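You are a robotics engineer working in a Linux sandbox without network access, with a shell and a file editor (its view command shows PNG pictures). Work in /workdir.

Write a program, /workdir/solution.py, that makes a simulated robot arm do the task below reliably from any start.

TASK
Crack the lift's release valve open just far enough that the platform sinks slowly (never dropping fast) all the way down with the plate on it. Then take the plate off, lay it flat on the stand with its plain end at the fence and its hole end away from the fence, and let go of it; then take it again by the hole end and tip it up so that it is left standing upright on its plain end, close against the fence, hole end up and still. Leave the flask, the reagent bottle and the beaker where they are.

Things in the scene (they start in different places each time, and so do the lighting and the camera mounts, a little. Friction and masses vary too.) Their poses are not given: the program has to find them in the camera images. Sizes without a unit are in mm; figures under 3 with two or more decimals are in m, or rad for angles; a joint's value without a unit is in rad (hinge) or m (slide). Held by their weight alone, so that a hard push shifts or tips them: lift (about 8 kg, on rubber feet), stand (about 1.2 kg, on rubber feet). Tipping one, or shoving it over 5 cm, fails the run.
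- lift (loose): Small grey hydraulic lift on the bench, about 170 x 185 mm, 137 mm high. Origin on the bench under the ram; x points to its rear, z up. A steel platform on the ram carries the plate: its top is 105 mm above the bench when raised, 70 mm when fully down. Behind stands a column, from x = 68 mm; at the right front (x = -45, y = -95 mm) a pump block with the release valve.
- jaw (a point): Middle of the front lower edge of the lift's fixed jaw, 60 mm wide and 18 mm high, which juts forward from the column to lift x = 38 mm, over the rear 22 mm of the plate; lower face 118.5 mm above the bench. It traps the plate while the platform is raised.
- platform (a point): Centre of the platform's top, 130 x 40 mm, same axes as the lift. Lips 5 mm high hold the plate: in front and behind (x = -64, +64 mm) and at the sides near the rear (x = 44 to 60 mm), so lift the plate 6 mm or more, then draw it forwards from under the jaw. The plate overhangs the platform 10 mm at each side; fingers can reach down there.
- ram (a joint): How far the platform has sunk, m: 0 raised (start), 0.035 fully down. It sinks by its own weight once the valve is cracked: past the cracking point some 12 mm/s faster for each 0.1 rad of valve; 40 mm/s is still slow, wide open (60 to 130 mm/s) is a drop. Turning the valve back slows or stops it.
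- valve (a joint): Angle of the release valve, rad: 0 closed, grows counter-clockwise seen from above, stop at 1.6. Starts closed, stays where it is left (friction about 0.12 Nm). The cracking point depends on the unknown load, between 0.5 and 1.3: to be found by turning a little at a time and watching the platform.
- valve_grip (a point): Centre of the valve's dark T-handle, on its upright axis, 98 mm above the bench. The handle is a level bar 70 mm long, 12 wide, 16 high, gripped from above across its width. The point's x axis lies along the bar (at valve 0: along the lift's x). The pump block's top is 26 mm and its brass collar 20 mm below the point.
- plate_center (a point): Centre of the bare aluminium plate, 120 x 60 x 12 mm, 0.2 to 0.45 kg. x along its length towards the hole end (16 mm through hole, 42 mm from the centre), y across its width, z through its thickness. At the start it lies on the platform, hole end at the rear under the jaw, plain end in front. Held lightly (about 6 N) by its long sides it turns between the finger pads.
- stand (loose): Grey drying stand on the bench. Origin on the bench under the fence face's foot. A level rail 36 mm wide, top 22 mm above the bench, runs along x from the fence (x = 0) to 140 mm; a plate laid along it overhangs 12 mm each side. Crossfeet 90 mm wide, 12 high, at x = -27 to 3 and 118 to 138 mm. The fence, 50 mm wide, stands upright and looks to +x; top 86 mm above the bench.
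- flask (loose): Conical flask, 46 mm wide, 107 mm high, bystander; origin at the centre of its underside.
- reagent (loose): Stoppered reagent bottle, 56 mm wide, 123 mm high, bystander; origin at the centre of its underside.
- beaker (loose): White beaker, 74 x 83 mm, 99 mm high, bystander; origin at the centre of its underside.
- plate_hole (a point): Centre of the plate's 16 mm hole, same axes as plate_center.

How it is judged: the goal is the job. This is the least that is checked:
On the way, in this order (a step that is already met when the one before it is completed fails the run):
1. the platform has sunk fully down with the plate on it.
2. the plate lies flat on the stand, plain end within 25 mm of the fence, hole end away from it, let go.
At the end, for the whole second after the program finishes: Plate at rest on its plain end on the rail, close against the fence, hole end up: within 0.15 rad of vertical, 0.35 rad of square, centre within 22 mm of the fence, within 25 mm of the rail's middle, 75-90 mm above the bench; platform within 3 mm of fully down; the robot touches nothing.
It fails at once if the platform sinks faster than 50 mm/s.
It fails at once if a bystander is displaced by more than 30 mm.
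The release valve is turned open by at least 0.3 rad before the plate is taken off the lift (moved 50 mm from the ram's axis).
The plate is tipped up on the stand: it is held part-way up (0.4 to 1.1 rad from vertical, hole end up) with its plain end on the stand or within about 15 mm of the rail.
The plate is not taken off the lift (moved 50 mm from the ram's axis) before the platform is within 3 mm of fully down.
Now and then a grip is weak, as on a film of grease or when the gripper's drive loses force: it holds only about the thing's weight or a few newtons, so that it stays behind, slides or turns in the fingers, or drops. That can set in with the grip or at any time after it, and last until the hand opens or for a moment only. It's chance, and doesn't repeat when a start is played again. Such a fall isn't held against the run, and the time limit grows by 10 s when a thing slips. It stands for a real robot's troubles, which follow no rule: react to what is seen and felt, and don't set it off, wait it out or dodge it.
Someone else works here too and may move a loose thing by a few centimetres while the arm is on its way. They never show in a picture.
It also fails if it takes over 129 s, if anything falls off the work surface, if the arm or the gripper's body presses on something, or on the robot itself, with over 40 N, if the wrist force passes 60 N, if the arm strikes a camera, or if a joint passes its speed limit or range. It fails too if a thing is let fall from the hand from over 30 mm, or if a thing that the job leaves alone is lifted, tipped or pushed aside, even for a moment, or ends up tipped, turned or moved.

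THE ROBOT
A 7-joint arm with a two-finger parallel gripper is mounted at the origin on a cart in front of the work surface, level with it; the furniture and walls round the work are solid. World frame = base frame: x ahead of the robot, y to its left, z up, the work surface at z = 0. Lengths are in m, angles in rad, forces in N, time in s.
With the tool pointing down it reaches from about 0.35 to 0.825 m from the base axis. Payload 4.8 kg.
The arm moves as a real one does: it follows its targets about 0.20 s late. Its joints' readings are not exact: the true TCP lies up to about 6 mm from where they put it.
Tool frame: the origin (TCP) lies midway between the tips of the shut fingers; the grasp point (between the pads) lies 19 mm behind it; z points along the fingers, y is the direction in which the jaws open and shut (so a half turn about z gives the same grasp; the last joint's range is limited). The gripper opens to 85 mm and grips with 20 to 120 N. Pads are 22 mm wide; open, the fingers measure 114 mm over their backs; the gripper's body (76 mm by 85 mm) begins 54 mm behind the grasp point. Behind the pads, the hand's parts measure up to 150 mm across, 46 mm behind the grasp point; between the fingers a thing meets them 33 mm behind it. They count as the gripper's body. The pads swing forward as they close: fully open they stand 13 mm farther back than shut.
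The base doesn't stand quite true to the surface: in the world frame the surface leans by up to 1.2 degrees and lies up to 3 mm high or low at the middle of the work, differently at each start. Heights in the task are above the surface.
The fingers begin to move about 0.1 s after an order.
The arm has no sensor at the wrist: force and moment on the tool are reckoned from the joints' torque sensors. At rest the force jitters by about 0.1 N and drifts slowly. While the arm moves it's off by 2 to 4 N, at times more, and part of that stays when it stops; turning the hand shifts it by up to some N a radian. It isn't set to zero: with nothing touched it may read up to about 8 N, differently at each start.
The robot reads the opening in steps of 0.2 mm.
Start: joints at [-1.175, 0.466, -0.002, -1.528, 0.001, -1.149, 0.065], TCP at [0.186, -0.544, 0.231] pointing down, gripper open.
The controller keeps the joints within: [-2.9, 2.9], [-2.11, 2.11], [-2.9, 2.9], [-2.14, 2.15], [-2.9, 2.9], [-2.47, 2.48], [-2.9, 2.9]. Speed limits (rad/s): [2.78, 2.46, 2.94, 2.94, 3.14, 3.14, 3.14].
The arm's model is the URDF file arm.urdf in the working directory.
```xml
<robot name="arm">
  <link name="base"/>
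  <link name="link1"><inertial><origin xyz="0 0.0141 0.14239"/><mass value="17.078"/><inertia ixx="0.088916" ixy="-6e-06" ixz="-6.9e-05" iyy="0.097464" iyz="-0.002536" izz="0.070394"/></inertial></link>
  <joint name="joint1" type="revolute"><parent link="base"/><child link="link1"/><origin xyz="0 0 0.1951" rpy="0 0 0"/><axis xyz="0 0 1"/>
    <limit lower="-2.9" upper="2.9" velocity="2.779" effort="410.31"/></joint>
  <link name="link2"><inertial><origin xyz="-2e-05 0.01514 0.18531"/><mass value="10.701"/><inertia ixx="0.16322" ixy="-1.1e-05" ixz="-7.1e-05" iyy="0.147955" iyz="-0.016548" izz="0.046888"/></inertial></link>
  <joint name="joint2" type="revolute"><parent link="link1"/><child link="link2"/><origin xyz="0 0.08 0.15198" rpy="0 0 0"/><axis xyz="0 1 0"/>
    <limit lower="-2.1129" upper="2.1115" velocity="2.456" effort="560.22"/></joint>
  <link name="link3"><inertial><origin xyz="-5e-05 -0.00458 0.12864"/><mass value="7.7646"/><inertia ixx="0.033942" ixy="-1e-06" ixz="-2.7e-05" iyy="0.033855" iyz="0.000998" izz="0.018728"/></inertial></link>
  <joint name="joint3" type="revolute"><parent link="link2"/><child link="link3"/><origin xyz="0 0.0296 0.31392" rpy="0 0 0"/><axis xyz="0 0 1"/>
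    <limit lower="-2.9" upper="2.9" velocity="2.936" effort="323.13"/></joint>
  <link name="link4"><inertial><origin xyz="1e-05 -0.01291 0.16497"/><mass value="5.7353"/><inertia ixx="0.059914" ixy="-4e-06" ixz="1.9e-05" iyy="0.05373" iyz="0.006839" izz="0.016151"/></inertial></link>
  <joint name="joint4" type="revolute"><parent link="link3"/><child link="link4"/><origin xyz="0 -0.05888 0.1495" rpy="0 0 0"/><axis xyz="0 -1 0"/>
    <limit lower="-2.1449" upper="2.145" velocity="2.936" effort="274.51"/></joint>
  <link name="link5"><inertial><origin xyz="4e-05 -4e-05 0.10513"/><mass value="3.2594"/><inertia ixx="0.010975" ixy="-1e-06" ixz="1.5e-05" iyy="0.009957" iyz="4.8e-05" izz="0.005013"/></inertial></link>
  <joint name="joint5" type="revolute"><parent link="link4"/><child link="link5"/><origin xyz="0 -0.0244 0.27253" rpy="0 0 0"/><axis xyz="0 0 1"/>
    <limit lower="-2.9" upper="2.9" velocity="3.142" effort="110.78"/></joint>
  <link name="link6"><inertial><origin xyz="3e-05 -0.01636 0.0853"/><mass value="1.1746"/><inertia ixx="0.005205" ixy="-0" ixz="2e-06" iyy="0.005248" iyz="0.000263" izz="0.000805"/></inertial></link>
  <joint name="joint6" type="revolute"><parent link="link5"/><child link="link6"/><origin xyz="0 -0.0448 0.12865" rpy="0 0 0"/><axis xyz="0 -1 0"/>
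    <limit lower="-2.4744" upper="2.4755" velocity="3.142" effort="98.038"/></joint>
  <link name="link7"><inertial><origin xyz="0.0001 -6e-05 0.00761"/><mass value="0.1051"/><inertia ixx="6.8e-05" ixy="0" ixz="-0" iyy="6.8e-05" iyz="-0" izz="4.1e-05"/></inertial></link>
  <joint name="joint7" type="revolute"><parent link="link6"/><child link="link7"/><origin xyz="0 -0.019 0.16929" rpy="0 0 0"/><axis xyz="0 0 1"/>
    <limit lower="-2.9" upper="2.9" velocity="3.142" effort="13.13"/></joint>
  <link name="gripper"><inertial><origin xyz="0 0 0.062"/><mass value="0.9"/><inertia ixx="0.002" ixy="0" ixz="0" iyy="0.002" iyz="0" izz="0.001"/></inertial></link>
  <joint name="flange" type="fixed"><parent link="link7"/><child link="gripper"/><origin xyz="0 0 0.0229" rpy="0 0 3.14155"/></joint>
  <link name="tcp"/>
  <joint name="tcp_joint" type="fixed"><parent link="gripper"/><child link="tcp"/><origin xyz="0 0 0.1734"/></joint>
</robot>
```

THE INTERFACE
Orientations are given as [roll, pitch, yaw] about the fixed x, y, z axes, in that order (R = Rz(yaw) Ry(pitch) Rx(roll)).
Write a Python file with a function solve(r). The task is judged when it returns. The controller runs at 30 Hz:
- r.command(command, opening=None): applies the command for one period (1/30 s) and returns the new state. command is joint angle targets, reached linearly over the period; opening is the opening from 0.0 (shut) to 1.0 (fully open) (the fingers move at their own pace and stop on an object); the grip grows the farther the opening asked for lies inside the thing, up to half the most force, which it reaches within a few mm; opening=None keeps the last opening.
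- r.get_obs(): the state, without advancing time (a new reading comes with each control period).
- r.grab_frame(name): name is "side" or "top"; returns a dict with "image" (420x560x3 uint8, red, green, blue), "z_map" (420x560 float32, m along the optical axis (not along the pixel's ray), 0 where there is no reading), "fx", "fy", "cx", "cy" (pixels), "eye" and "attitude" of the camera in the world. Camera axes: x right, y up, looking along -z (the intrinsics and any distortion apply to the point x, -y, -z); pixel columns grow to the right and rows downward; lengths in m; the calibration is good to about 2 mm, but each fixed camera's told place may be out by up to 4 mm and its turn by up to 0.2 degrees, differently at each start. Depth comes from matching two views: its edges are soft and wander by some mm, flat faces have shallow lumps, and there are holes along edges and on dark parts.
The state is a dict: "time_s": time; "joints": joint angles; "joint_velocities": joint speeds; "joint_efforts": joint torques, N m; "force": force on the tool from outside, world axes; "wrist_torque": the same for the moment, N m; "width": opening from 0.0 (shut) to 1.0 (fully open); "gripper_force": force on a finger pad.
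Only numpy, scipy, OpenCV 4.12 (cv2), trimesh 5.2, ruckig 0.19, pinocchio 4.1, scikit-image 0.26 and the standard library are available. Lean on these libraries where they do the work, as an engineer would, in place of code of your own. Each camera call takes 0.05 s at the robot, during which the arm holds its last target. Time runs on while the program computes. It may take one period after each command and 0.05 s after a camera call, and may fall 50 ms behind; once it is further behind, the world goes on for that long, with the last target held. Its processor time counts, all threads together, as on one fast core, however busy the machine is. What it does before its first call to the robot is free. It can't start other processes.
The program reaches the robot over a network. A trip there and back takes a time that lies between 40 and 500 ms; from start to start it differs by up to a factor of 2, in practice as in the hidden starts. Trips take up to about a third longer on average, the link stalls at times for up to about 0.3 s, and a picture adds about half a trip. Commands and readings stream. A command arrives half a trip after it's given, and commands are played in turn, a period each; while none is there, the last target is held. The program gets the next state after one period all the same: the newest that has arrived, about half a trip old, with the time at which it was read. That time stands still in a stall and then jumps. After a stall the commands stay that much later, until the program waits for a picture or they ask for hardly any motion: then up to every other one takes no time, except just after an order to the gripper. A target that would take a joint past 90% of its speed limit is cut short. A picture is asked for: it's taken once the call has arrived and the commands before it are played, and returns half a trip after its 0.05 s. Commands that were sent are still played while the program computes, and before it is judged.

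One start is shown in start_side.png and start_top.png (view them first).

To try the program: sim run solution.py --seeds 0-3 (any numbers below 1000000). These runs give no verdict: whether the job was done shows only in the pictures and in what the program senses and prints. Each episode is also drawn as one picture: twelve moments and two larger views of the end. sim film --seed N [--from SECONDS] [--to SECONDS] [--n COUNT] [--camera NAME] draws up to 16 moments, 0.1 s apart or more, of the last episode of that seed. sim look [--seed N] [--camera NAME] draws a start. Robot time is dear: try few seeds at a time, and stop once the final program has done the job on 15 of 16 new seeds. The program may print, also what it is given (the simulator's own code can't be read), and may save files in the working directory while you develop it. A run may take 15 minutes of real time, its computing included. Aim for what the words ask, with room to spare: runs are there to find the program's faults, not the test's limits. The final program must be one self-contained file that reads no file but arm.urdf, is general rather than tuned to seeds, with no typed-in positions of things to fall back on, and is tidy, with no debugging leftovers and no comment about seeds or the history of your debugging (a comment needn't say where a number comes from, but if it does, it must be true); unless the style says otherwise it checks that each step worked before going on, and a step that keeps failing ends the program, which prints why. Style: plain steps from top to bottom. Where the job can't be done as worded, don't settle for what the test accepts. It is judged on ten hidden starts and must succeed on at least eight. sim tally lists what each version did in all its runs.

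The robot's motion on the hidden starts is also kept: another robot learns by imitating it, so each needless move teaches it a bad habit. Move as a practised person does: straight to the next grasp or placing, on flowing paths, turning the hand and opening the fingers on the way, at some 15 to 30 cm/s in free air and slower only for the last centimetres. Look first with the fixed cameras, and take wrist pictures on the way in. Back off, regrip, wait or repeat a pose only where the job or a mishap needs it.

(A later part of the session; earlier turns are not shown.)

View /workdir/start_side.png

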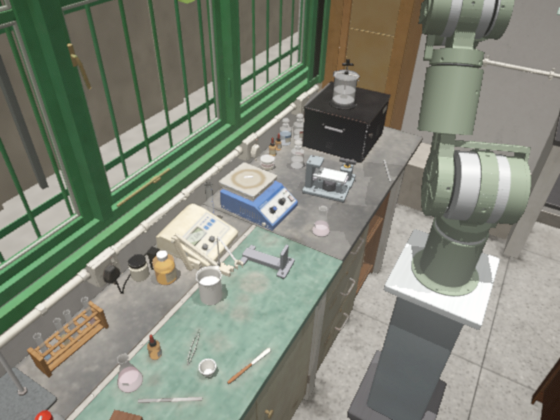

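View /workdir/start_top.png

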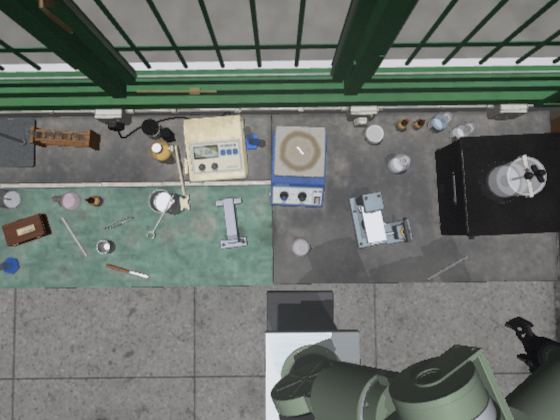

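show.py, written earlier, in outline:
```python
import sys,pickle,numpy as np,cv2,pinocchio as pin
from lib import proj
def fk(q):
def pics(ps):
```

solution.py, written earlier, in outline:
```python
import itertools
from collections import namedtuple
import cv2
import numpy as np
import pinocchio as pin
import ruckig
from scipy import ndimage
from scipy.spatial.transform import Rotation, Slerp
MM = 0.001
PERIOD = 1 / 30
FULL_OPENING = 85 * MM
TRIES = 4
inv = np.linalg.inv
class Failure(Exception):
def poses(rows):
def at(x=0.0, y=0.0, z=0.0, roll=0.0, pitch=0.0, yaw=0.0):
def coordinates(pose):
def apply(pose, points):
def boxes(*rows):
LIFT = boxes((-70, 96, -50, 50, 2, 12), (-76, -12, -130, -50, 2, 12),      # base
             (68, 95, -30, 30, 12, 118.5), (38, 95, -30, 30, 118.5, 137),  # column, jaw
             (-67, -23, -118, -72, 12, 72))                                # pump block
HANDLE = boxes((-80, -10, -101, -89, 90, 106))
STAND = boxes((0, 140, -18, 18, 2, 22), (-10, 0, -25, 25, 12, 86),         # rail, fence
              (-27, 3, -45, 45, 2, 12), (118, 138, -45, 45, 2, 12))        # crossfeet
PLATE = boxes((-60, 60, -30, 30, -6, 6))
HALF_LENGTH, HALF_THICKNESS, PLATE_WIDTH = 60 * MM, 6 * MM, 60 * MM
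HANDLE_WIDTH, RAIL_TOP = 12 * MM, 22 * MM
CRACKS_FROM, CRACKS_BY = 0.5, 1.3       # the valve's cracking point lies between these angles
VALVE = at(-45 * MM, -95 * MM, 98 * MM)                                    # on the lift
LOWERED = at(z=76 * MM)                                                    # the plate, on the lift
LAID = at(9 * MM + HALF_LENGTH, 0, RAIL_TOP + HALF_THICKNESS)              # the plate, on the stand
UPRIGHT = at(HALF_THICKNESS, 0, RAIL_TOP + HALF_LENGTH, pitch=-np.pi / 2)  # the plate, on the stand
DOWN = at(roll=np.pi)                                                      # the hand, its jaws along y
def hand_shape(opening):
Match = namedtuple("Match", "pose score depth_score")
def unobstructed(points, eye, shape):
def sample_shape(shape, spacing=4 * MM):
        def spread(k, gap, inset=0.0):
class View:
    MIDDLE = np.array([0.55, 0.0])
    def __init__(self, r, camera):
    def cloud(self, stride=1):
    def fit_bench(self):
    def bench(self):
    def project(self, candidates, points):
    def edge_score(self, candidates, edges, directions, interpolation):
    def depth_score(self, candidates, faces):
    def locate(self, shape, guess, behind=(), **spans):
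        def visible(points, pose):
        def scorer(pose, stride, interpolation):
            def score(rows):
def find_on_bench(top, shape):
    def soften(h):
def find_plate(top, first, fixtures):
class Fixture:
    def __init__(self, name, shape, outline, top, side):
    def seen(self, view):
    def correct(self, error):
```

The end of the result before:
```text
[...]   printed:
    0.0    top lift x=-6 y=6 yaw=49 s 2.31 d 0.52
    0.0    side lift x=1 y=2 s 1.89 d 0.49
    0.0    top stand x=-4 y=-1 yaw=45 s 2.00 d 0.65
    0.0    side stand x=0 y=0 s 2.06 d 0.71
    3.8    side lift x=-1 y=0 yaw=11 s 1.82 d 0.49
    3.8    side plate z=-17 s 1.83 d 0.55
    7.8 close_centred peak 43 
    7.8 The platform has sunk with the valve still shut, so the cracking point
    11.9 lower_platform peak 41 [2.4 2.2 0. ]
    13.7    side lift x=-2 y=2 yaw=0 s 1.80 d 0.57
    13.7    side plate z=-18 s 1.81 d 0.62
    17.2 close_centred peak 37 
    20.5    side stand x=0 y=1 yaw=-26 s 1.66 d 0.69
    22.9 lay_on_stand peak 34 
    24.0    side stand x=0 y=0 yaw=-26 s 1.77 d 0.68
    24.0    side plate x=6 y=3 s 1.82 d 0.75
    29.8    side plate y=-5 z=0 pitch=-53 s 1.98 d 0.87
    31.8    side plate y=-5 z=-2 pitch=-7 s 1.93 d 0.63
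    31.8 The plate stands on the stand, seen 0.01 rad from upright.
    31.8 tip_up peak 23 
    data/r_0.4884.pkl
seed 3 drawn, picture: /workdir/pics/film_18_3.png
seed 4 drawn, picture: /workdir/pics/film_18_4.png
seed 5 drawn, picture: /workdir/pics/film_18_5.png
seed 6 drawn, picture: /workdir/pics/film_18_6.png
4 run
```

```bash
cd /workdir; N=4 python show.py p 0.4554 0.5020 0.4598 0.4884; python show.py t 0.4884 5.5 12.3 4; echo; python show.py t 0.4598 17.5 19.8 4; echo; python show.py t 0.4598 24 25.8 4;echo; python show.py t 0.4554 26 31 4
```

View /workdir/pics/a.png

```text
5.61 w 24.20 38.29 g 0.0 [-4.3  0.8  2.2] [ 447.9 -298.7   87.4] [-1.   1.1 -2.1] -0.05
5.75 w 23.00 31.44 g 0.0 [-4.1  1.6  1.9] [ 447.9 -298.7   87.4] [-0.5  0.8 -2. ] -0.05
5.90 w 21.80 25.42 g 0.0 [-3.5  1.7  0.6] [ 447.9 -298.7   87.4] [ 0.1  0.5 -0.8] -0.05
6.02 w 20.60 24.41 g 0.0 [-4.2  2.1 -0.1] [ 447.9 -298.7   87.4] [ 0.3 -0.1  0.1] -0.05
6.12 w 19.40 23.41 g 0.0 [-3.8  2.7  0.1] [ 447.9 -298.7   87.4] [ 0.3 -0.3  0.4] -0.05
6.29 w 18.20 21.90 g 0.0 [-3.7  2.8  0.2] [ 447.9 -298.7   87.4] [ 0.3 -0.3  0.4] -0.05
6.42 w 17.00 20.73 g 0.0 [-3.7  2.7  0.2] [ 447.9 -298.7   87.4] [ 0.3 -0.3  0.4] -0.05
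6.55 w 15.80 19.56 g 2.4 [-3.7  7.4  1.3] [ 447.9 -298.7   87.4] [ 0.3 -0.3  0.3] -0.05
6.70 w 19.40 18.39 g 6.6 [ 3.5 15.3  7.9] [ 447.9 -298.6   87.4] [-0.  -0.2  0.2] -0.05
6.80 w 19.40 17.56 g 10.7 [ 4.1 23.7 10.6] [ 448.1 -296.    87.4] [-0.1 -2.7  0.2] -0.05
6.97 w 19.40 16.22 g 17.6 [ 5.1 37.6 15.3] [ 448.1 -294.7   87.4] [-0.2 -3.7  0.1] -0.05
7.08 w 19.40 19.40 g 1.2 [-2.8  5.7  1.2] [ 448.1 -294.7   87.4] [-0.3 -4.   0.1] -0.05
7.22 w 17.40 19.40 g 0.0 [-4.7  2.3  0.2] [ 448.1 -294.7   87.4] [-0.8 -3.8 -0.1] -0.05
7.35 w 13.40 19.40 g 0.0 [-4.6  2.1  0.8] [ 448.1 -294.7   87.4] [-2.  -3.1 -0.4] -0.06
7.50 w 11.10 19.40 g 0.0 [-4.4  1.4  0.9] [ 448.1 -294.7   87.4] [-1.3 -1.9  0.1] -0.05
7.63 w 11.10 17.56 g 0.0 [-3.4  1.2  1.4] [ 448.1 -294.7   87.4] [-0.5 -0.8  0.2] -0.05
7.70 w 11.10 15.55 g 0.0 [-3.5  2.1  1.5] [ 448.1 -294.7   87.4] [-0.3 -0.4  0.2] -0.05
7.88 w 11.10 11.87 g 38.0 [ -7.7 -10.8   6.8] [ 448.1 -295.1   87.4] [-0.2 -0.4  0.3] -0.05
8.02 w 11.10 11.87 g 38.2 [ -7.7 -11.    6.9] [ 448.1 -295.8   87.4] [-0.1  0.3  0.3] -0.05
8.13 w 11.10 11.87 g 38.2 [ -7.7 -11.    6.9] [ 448.1 -295.9   87.4] [-0.1  0.4  0.3] -0.05
8.26 w 11.10 11.87 g 38.2 [ -7.7 -11.    6.9] [ 448.1 -296.    87.4] [-0.1  0.5  0.3] -0.05
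8.43 w 11.10 11.87 g 38.1 [ -7.8 -11.3   6.9] [ 448.1 -296.    87.4] [-0.1  0.5  0.3] -0.05
8.56 w 11.10 11.87 g 38.2 [ -8.3 -13.3   7.1] [ 448.1 -296.    87.4] [-0.1  0.5  0.3] -0.03
8.70 w 11.10 11.87 g 38.3 [ -8.7 -14.8   6.5] [ 448.1 -296.1   87.4] [-0.1  0.5  0.3] -0.02
8.78 w 11.10 11.87 g 38.3 [ -9.2 -16.4   6.6] [ 448.1 -296.1   87.4] [-0.1  0.5  0.3] -0.01
8.96 w 11.10 11.87 g 38.4 [ -9.7 -19.8   5.9] [ 448.1 -296.3   87.4] [-0.1  0.6  0.3] 0.01
9.07 w 11.10 11.87 g 38.1 [ -5.1 -17.7   3.7] [ 448.1 -296.5   87.4] [-0.2  0.7  0.3] 0.03
9.15 w 11.10 11.87 g 38.2 [ -5.6 -19.4   3.1] [ 448.1 -296.7   87.4] [-0.2  0.9  0.3] 0.04
9.33 w 11.10 11.87 g 38.2 [ -7.1 -24.3   2.5] [ 448.1 -296.9   87.4] [-0.2  1.1  0.3] 0.06
9.47 w 11.10 11.87 g 38.4 [ -8.5 -27.3   2.6] [ 448.1 -297.2   87.4] [-0.2  1.3  0.3] 0.08
9.56 w 11.10 11.87 g 38.4 [ -6.3 -27.6   2.9] [ 448.2 -297.6   87.4] [-0.3  1.7  0.3] 0.10
9.76 w 11.10 11.87 g 38.3 [ -4.  -29.5   0.1] [ 448.3 -298.    87.4] [-0.4  1.9  0.4] 0.14
9.89 w 11.10 11.87 g 38.6 [ -8.4 -31.5   0.1] [ 448.4 -298.4   87.4] [-0.5  2.2  0.4] 0.17
10.01 w 11.10 11.87 g 38.3 [ -3.4 -29.5  -2.5] [ 448.6 -298.8   87.4] [-0.7  2.4  0.4] 0.21
10.14 w 11.10 11.87 g 38.6 [ -7.  -34.2  -0.1] [ 448.9 -299.2   87.4] [-0.9  2.7  0.4] 0.25
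10.29 w 11.10 11.87 g 38.3 [ -4.1 -33.9  -2.8] [ 449.1 -299.6   87.4] [-1.2  3.   0.4] 0.32
10.42 w 11.10 11.87 g 38.2 [ -5.5 -34.6  -2. ] [ 449.4 -299.8   87.4] [-1.4  3.2  0.4] 0.38
10.48 w 11.10 11.87 g 38.2 [ -0.6 -34.7  -2.7] [ 449.6 -299.8   87.4] [-1.6  3.1  0.4] 0.41
10.67 w 11.10 11.87 g 37.0 [ -4.4 -28.2 -11.3] [ 449.8 -299.8   87.4] [-1.6  2.8  0.6] 0.53
10.82 w 11.10 11.87 g 36.8 [ -3.2 -25.1 -14.1] [ 449.9 -299.7   87.5] [-1.7  2.5  0.6] 0.63
10.93 w 11.10 11.87 g 36.7 [ -5.9 -27.6 -16.3] [ 450.  -299.5   87.5] [-1.6  2.2  0.6] 0.70
11.09 w 11.10 11.87 g 36.6 [ -5.  -26.6 -18.1] [ 450.  -299.4   87.5] [-1.4  2.   0.8] 0.80
11.21 w 11.10 11.87 g 36.5 [  0.  -24.9 -18.8] [ 450.  -299.2   87.5] [-1.4  1.8  0.7] 0.88
11.37 w 11.10 11.87 g 36.3 [ -1.2 -20.2 -21.1] [ 449.9 -299.1   87.6] [-1.3  1.7  0.7] 0.99
11.48 w 11.10 11.87 g 36.2 [  2.9 -17.8 -22.3] [ 449.8 -298.9   87.6] [-1.1  1.6  0.6] 1.07
11.57 w 11.10 11.87 g 36.1 [  4.5 -16.4 -24.7] [ 449.7 -298.7   87.7] [-1.   1.5  0.6] 1.13
11.76 w 36.00 11.87 g 35.9 [  5.7 -11.6 -24.8] [ 449.6 -298.7   87.7] [-0.9  1.4  0.5] 1.21
11.90 w 36.00 11.87 g 35.9 [  4.5 -11.1 -25.9] [ 449.6 -298.7   87.7] [-0.9  1.5  0.5] 1.24
12.00 w 36.16 11.87 g 35.9 [  5.  -10.7 -26. ] [ 449.6 -298.7   88.4] [-0.9  1.5 -0.2] 1.24
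12.17 w 37.90 14.38 g 1.8 [-2.9 -2.7 -3.7] [ 449.6 -298.6   95.6] [-0.9  1.5 -7.4] 1.25
12.22 w 42.13 22.57 g 0.0 [-5.8 -2.3  0.7] [ 449.6 -298.7  113.4] [ -1.    1.5 -25.1] 1.25

17.52 w 65.70 76.08 g 0.0 [ 0.2 -4.1 -1.9] [430.8 282.9  62.9] [-0.4 -0.9 22.2] -0.07
17.65 w 64.50 76.08 g 0.0 [-1.4 -3.9 -1.2] [430.8 282.9  62.9] [-1.4 -1.8  7.1] -0.07
17.70 w 63.30 76.08 g 0.0 [-1.4 -4.  -1. ] [430.8 282.9  62.9] [-1.3 -1.8  3.7] -0.07
17.92 w 62.10 70.56 g 0.0 [-0.6 -4.5 -1.8] [430.8 282.9  62.9] [ 0.1 -0.8 -0.1] -0.06
18.03 w 60.90 65.55 g 0.0 [-0.5 -4.4 -2. ] [430.8 282.9  62.9] [ 0.5 -0.5 -0.1] -0.06
18.18 w 59.70 64.38 g 0.0 [-1.2 -4.5 -1.7] [430.8 282.9  62.9] [ 0.2 -0.3 -0.2] -0.07
18.30 w 59.40 63.21 g 0.0 [-1.2 -4.9 -1.3] [430.8 282.9  62.9] [ 0.  -0.2 -0.3] -0.07
18.43 w 59.40 62.20 g 0.0 [-1.2 -4.8 -1.3] [430.8 282.9  62.9] [ 0.  -0.2 -0.3] -0.07
18.57 w 59.40 60.70 g 0.0 [-1.3 -4.8 -1.2] [430.8 282.9  62.9] [ 0.  -0.2 -0.3] -0.07
18.71 w 58.40 59.70 g 9.4 [-0.3 -7.2 10.4] [430.8 282.9  62.9] [-0.1 -0.1 -0.3] -0.07
18.85 w 54.40 59.70 g 10.6 [-0.5 -6.9 10.6] [430.8 282.9  62.9] [-0.1 -0.1 -0.3] -0.07
18.97 w 54.00 59.70 g 10.6 [-0.5 -6.9 10.6] [430.8 282.9  62.9] [-0.1 -0.1 -0.3] -0.07
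19.12 w 54.00 59.70 g 10.6 [-0.5 -7.  10.7] [430.8 282.9  62.9] [-0.1 -0.1 -0.3] -0.07
19.20 w 54.00 59.36 g 22.5 [-2.7 -7.6 25.5] [430.8 282.9  62.9] [-0.1 -0.1 -0.2] -0.07
19.38 w 54.00 58.36 g 59.8 [-4.  -8.3 18.3] [430.8 282.9  63.5] [ 0.   0.  -0.5] -0.07
19.48 w 54.00 58.36 g 59.8 [-3.8 -8.4 18.6] [430.8 282.9  70.9] [ 0.   0.  -7.9] -0.07
19.63 w 54.00 58.36 g 59.8 [-3.8 -8.5 18.5] [422.3 283.5  81. ] [  8.5  -0.5 -18. ] -0.07
19.76 w 54.00 58.36 g 59.8 [-3.9 -8.4 18.5] [397.6 285.2  87.1] [ 33.3  -2.2 -24.1] -0.07

24.07 w 59.55 59.53 g 10.6 [-2.2 -5.2 -2.9] [ 574.8 -185.5   18.8] [12.  -3.6 61.9] -0.19
24.21 w 59.55 59.53 g 10.6 [-1.2 -4.5 -0.8] [ 573.  -184.9    7.7] [14.2 -4.3 63.3] -0.19
24.34 w 59.55 59.53 g 10.6 [-1.8 -2.3 -2.6] [ 573.  -184.9    4.8] [10.8 -3.6 47.8] -0.19
24.48 w 59.55 59.53 g 10.6 [-1.1 -3.9 -3.2] [ 573.  -184.9    4.8] [ 5.6 -2.4 29.4] -0.19
24.62 w 59.55 59.53 g 10.6 [-1.6 -5.1 -3.9] [ 573.  -184.9    4.8] [ 1.2 -1.4 14.9] -0.19
24.72 w 59.55 59.53 g 10.6 [-1.2 -3.9 -2.5] [ 573.  -184.9    4.8] [-0.5 -1.1  7.5] -0.19
24.83 w 59.55 59.53 g 10.6 [ 0.3 -4.4 -4.2] [ 573.  -184.9    4.8] [-0.7 -1.1  2.1] -0.19
25.02 w 80.00 59.53 g 10.8 [-5.5 -2.5 18.7] [ 573.  -184.9    4.8] [-0.4 -1.2  0.7] -0.19
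25.15 w 80.00 59.53 g 10.8 [-5.2 -3.2 18.7] [ 573.  -184.9    4.8] [-0.1 -1.3  0.7] -0.19
25.27 w 80.00 59.53 g 10.8 [-5.3 -3.3 18.7] [ 573.  -184.9    5. ] [-0.1 -1.3  0.5] -0.19
25.39 w 80.00 59.53 g 10.8 [-5.4 -3.1 18.6] [ 573.  -184.9    9.9] [-0.1 -1.3 -4.5] -0.19
25.52 w 80.00 76.75 g 0.0 [ 0.2 -4.4 -1.2] [ 581.2 -186.5   19.2] [ -7.6   0.2 -13.9] -0.19
25.65 w 80.00 79.93 g 0.0 [ 0.1 -4.5 -1. ] [ 600.  -190.2   27.8] [-26.5   3.9 -22.4] -0.19
25.71 w 80.00 79.93 g 0.0 [ 0.2 -4.5 -0.8] [ 617.6 -193.6   34.9] [-44.1   7.3 -29.5] -0.19

26.05 w 59.45 59.53 g 7.1 [-0.3 -0.2 -1.6] [ 580.4 -198.4   14.4] [-0.6  0.2 -1.6] -0.07
26.17 w 59.45 59.53 g 7.2 [ 0.1  1.1 -2.2] [ 580.3 -198.4   15.1] [-0.1  0.1 -1.3] -0.07
26.34 w 59.45 59.53 g 7.1 [-0.6  1.1 -2.9] [ 579.9 -198.4   17.6] [ 0.6  0.  -3. ] -0.07
26.43 w 59.45 59.53 g 7.1 [-0.3  0.8 -2.8] [ 579.  -198.4   22.3] [ 1.4 -0.  -7.7] -0.07
26.54 w 59.45 59.53 g 7.1 [-0.1  1.1 -2.9] [ 577.4 -198.3   29.1] [  3.1  -0.1 -14.6] -0.07
26.71 w 59.45 59.53 g 7.0 [-0.4  0.5 -3.1] [ 574.6 -198.1   37.8] [  6.1  -0.3 -22.1] -0.07
26.86 w 59.45 59.53 g 6.5 [ 0.5 -0.4 -2.9] [ 570.8 -197.9   47. ] [ 10.3  -0.6 -27.1] -0.07
27.01 w 59.45 59.53 g 6.3 [ 0.7  0.5 -2.7] [ 566.1 -197.6   55.8] [ 12.9  -0.3 -28.6] -0.06
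27.13 w 59.45 59.53 g 6.3 [ 0.3 -1.1 -3.1] [ 560.6 -197.3   64.2] [ 16.    0.1 -29.2] -0.06
27.27 w 59.45 59.53 g 6.3 [-1.8 -1.2 -2.9] [ 554.3 -196.9   72. ] [ 18.8   0.7 -27.2] -0.06
27.38 w 59.45 59.53 g 6.3 [-0.7  0.4 -3.4] [ 547.4 -196.5   79.2] [ 22.2   0.9 -27. ] -0.06
27.52 w 59.45 59.53 g 6.3 [-1.5  0.5 -3.9] [ 539.9 -196.    85.7] [ 23.8  -0.1 -24.6] -0.06
27.64 w 59.45 59.53 g 6.2 [ 0.6 -1.  -4.2] [ 531.9 -195.5   91.6] [ 26.3  -1.1 -23.7] -0.06
27.77 w 59.45 59.53 g 6.3 [ 0.8 -1.4 -1.9] [ 523.3 -195.    96.6] [ 28.2  -1.6 -21.3] -0.07
27.93 w 59.47 59.53 g 6.6 [ 3.8 -1.9  2.3] [ 514.4 -194.4  100.9] [ 29.   -1.9 -17.2] -0.07
28.03 w 59.51 59.53 g 6.9 [ 4.  -1.2  1.9] [ 505.1 -193.8  104.3] [ 32.6  -2.2 -15.8] -0.07
28.19 w 59.54 59.53 g 7.3 [ 6.1 -2.2  5.3] [ 495.6 -193.2  106.8] [ 32.2  -2.2 -11.7] -0.07
28.32 w 59.57 59.53 g 7.5 [ 7.4 -2.1  6.6] [ 486.3 -192.6  108.4] [32.3 -2.1 -8.6] -0.07
28.47 w 59.60 59.53 g 7.5 [ 4.4 -0.2  6.5] [ 478.3 -192.1  109.2] [29.2 -1.6 -5.3] -0.07
28.58 w 59.60 59.53 g 6.6 [4.  0.3 3.9] [ 472.6 -191.7  109.3] [25.6 -1.2 -2.9] -0.07
28.73 w 59.60 59.53 g 5.6 [1.8 0.3 2.1] [ 469.  -191.5  109.3] [18.8 -0.8 -0.9] -0.07
28.87 w 59.60 59.70 g 5.4 [1.7 1.2 2.1] [ 467.6 -191.4  109.2] [12.5 -0.6  0. ] -0.07
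28.99 w 59.60 59.70 g 5.5 [1.6 0.1 4.2] [ 467.4 -191.4  109.2] [ 7.  -0.4  0.3] -0.07
29.13 w 59.60 59.70 g 5.7 [-0.   2.   6.5] [ 466.5 -191.3  108.2] [ 3.6 -0.3  1.2] -0.07
29.24 w 59.60 59.70 g 5.7 [0.1 1.6 7.1] [ 464.  -191.1  105.2] [ 4.1 -0.3  4. ] -0.07
29.38 w 59.60 59.70 g 5.9 [-0.4  1.6  9.9] [ 461.4 -190.9  102.3] [ 5.6 -0.5  6.8] -0.07
29.54 w 59.60 59.70 g 6.5 [ 0.3  2.5 14.7] [ 459.  -190.8   99.5] [ 7.7 -0.7  9. ] -0.06
29.67 w 59.60 59.70 g 7.1 [ 0.8  3.8 16.4] [ 458.6 -190.7   99. ] [ 6.4 -0.6  7.7] -0.06
29.81 w 59.60 59.70 g 8.0 [-0.4  4.8 18.6] [ 458.6 -190.7   99. ] [ 3.7 -0.4  5.1] -0.06
30.32 w 60.50 59.70 g 9.1 [ 2.6  4.7 23.9] [ 458.6 -190.7   99. ] [ 0.8 -0.4  1.8] -0.06
30.43 w 61.70 59.70 g 9.1 [ 2.8  4.4 23.1] [ 458.6 -190.7   99. ] [ 0.8 -0.4  1.7] -0.06
30.57 w 80.00 60.20 g 0.1 [1.  0.4 2.6] [ 458.6 -190.7   99. ] [ 0.7 -0.4  1.6] -0.06
30.72 w 80.00 61.37 g 0.0 [0.6 0.7 2.6] [ 458.6 -190.7   99.1] [-0.2 -0.1  1.2] -0.06
30.85 w 80.00 67.72 g 0.0 [0.7 0.5 2.7] [ 458.6 -190.7  102.1] [-0.3 -0.1 -1.9] -0.06
30.99 w 80.00 79.93 g 0.0 [0.8 0.8 3. ] [ 458.6 -190.7  114.6] [  0.1  -0.2 -14.4] -0.06
```

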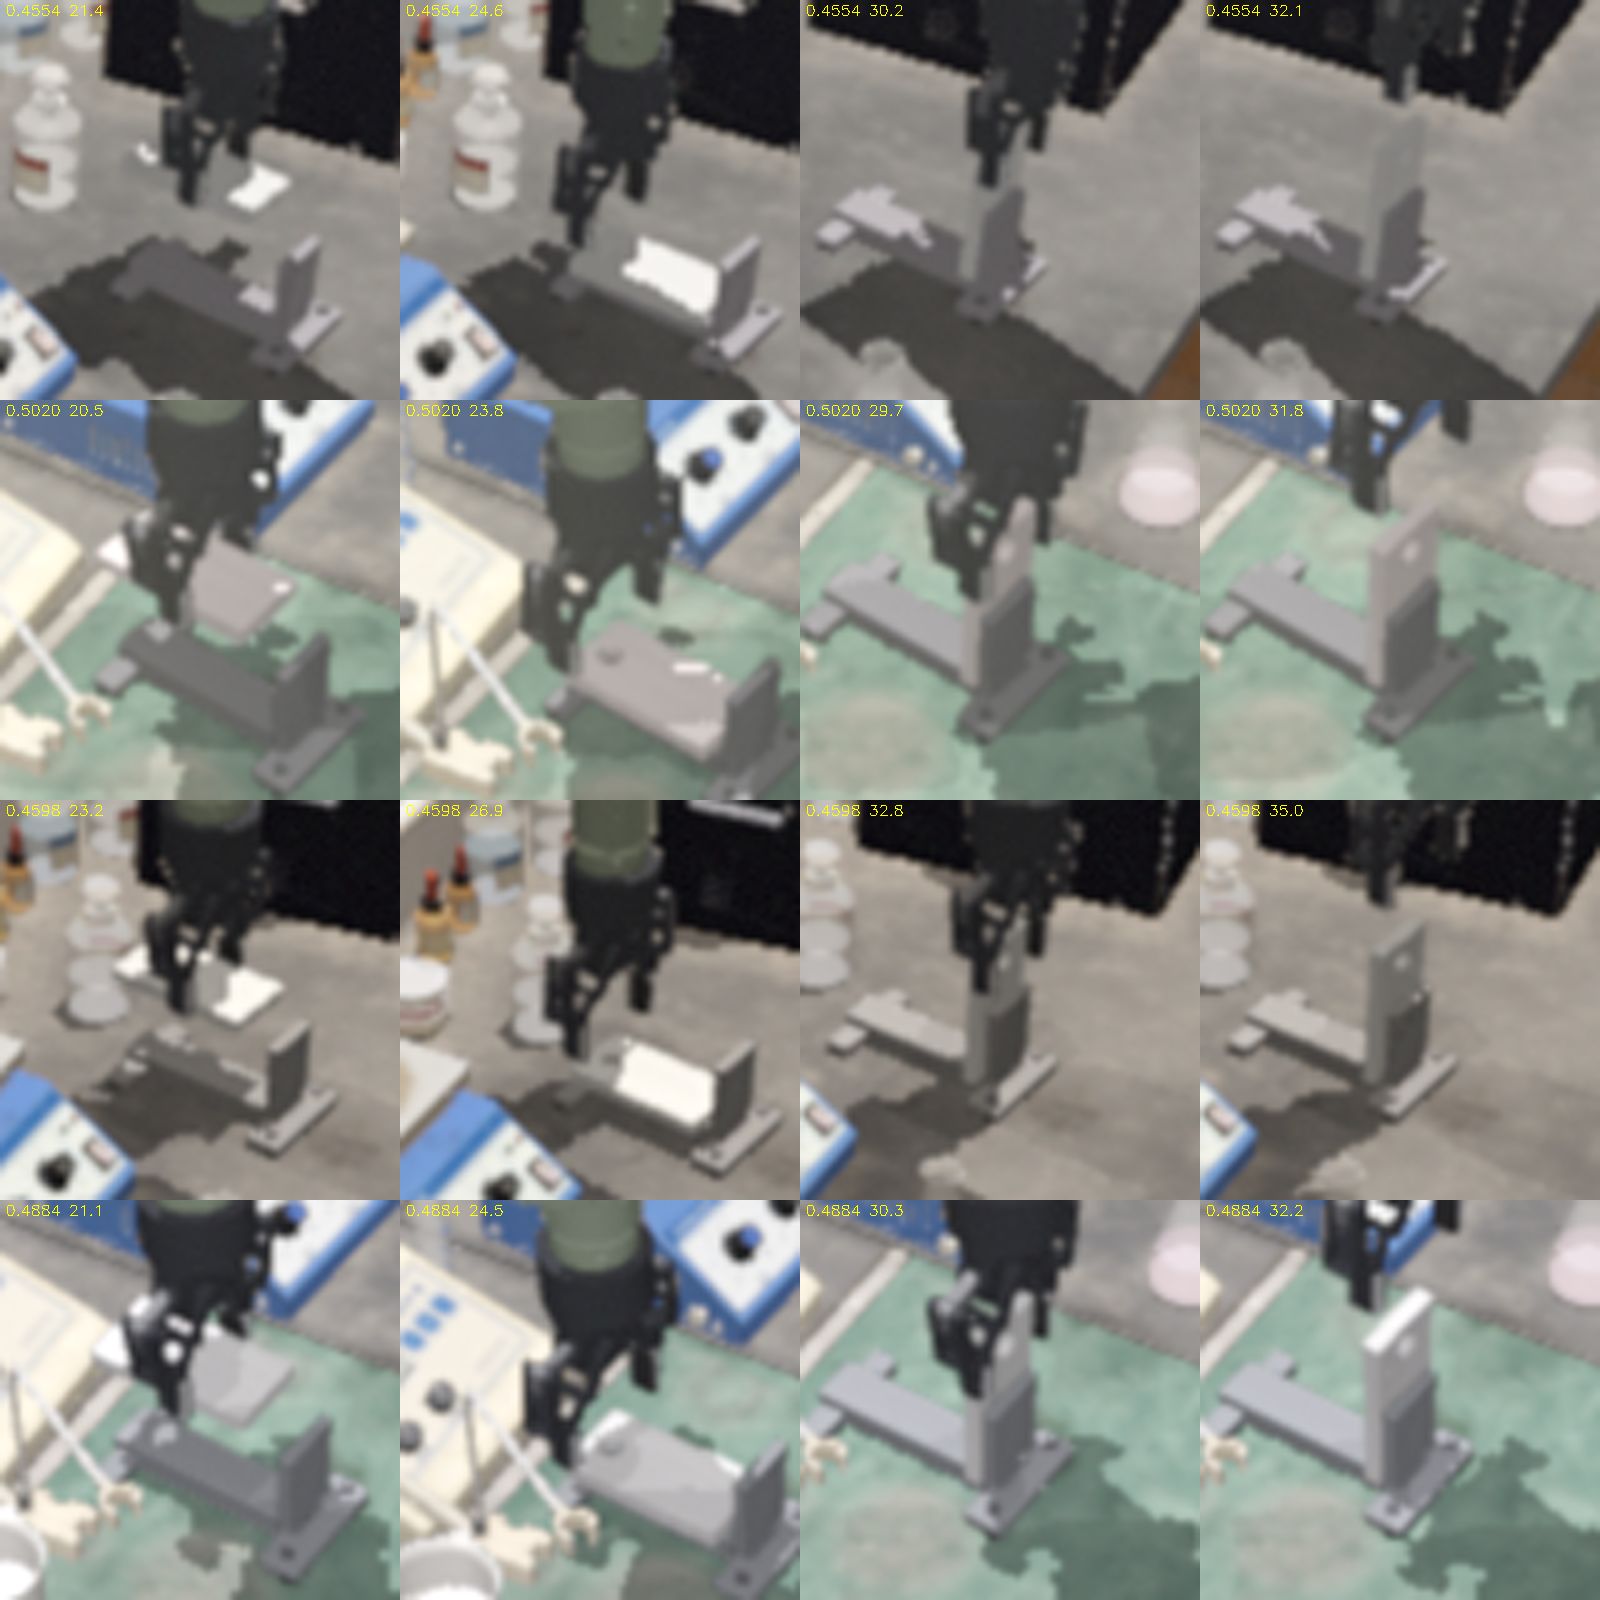

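```bash
cd /workdir; for f in data/r_*; do cp $f old/b_$(basename $f); done; cat > tune2.py <<'E'
import sys,pickle,glob,numpy as np,cv2,solution as S
from solution import *
from show import fk
class F:
    def __init__(s,f): s.f=f
    def grab_frame(s,n): return s.f
V=lambda x:View(F(x[1]),x[0])
sets=[pickle.load(open(p,'rb'))[1][-2:] for p in sorted(glob.glob('data/[gh]*'))]+[pickle.load(open(p,'rb'))[1][:2] for p in sorted(glob.glob('old/b*'))[1:4:2]]
sh=np.vstack([LIFT,HANDLE]);res=[]
for i,fr in enumerate(sets):
    t,s=V(fr[0]),V(fr[1]);L=Fixture('l',sh,np.vstack([sh,PLATE+[0,0,.09]]),t,s);row=[]
    for v in (t,s):
        P=L.seen(v);I=v.image;w=np.clip(I[...,0]-I[...,2]-25,0,None);u,vv,_=v.project(P[None],np.array([[-.045,-.095,.077]]));u,vv=u[0,0],vv[0,0]
        yy,xx=np.mgrid[:420,:560];w=w*(np.hypot(xx-u,yy-vv)<8);c=np.array([(w*xx).sum(),(w*yy).sum()])/w.sum()
        d=v.axes@np.r_[(c-v.centre)/v.focal,1];e=apply(inv(P),v.eye);d=P[:3,:3].T@d;col=e+d*(.077-e[2])/d[2]-[-.045,-.095,0]
        h=coordinates(inv(P)@v.locate(HANDLE,P,x=.004,y=.004).pose)
        row+=[col[0],col[1],h[0],h[1]]
    res.append(row)
    print((np.array(row)*1000).round(1))
print((np.median(res,0)*1000).round(1))
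E
python tune2.py
```

```text
[ 0.6  8.3  2.8 -0.8 -2.1  9.4 -2.5  8.2]
[-0.2 -2.3  6.  -0.2 -2.4  8.2 -0.8  0.2]
[ 1.4 -6.6  3.5  0.8 -2.1  2.8 -1.5 -3.5]
[ 1.7  8.2  0.   0.8 -1.9 12.7  3.2 -0.2]
[-0.2 -2.2  4.  -2.5 -2.7  8.1 -1.2  0.3]
[ 2.6  8.5  3.   0.5  0.6  3.6  2.2 -0.7]
[ 1.7 -3.8  5.5  1.5 -2.7  5.2 -1.   0.5]
[ 3.4  8.5  6.2  0.5  0.   2.7  2.5 -4.5]
[ 1.6  3.   3.7  0.5 -2.1  6.6 -0.9 -0. ]
```

```bash
cd /workdir; cat >> tune2.py <<'E'
from solution import sample_shape, unobstructed
d0=dict(bx0=-70,bx1=96,by=50,ex0=-76,ex1=-12,ey=-130,cx1=95,jx=38,px0=-67,px1=-23,h0=-80,h1=-10,bz=12)
def mk(d): return boxes((d['bx0'],d['bx1'],-d['by'],d['by'],2,d['bz']),(d['ex0'],d['ex1'],d['ey'],-d['by'],2,d['bz']),(68,d['cx1'],-30,30,d['bz'],118.5),(d['jx'],d['cx1'],-30,30,118.5,137),(d['px0'],d['px1'],-118,-72,d['bz'],72),(d['h0'],d['h1'],-101,-89,90,106))
A=[]
for fr in sets[:6]:
    t,s=V(fr[0]),V(fr[1]);L=Fixture('l',sh,np.vstack([sh,PLATE+[0,0,.09]]),t,s);A.append([(v,L.seen(v)) for v in(t,s)])
for key in d0:
    out=[]
    for c in (0,1):
        sc=[]
        for dv in range(-6,7):
            B=mk({**d0,key:d0[key]+dv});e,di,_=sample_shape(B,.002);tot=0
            for a in A:
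                v,P=a[c];m=unobstructed(e,apply(inv(P),v.eye),np.vstack([B,PLATE+[0,0,.076]]));tot+=v.edge_score(P[None],e[m],di[m],cv2.INTER_CUBIC)[0]
            sc.append(tot)
        sc=np.array(sc);out.append('%+d (%.2f)'%(sc.argmax()-6,sc.max()-sc[6]))
    print(key,d0[key],out)
E
python tune2.py | tail -13
```

```text
bx0 -70 ['-2 (0.06)', '+0 (0.00)']
bx1 96 ['+2 (0.01)', '+2 (0.00)']
by 50 ['-1 (0.24)', '+0 (0.00)']
ex0 -76 ['-1 (0.02)', '+0 (0.00)']
ex1 -12 ['+1 (0.02)', '-5 (0.01)']
ey -130 ['-2 (0.05)', '-5 (0.01)']
cx1 95 ['+0 (0.00)', '-2 (0.05)']
jx 38 ['+0 (0.00)', '+1 (0.03)']
px0 -67 ['+3 (0.04)', '+0 (0.00)']
px1 -23 ['+0 (0.00)', '-1 (0.00)']
h0 -80 ['+2 (0.01)', '+1 (0.00)']
h1 -10 ['+5 (0.04)', '-2 (0.01)']
bz 12 ['-2 (0.05)', '-1 (0.00)']
```

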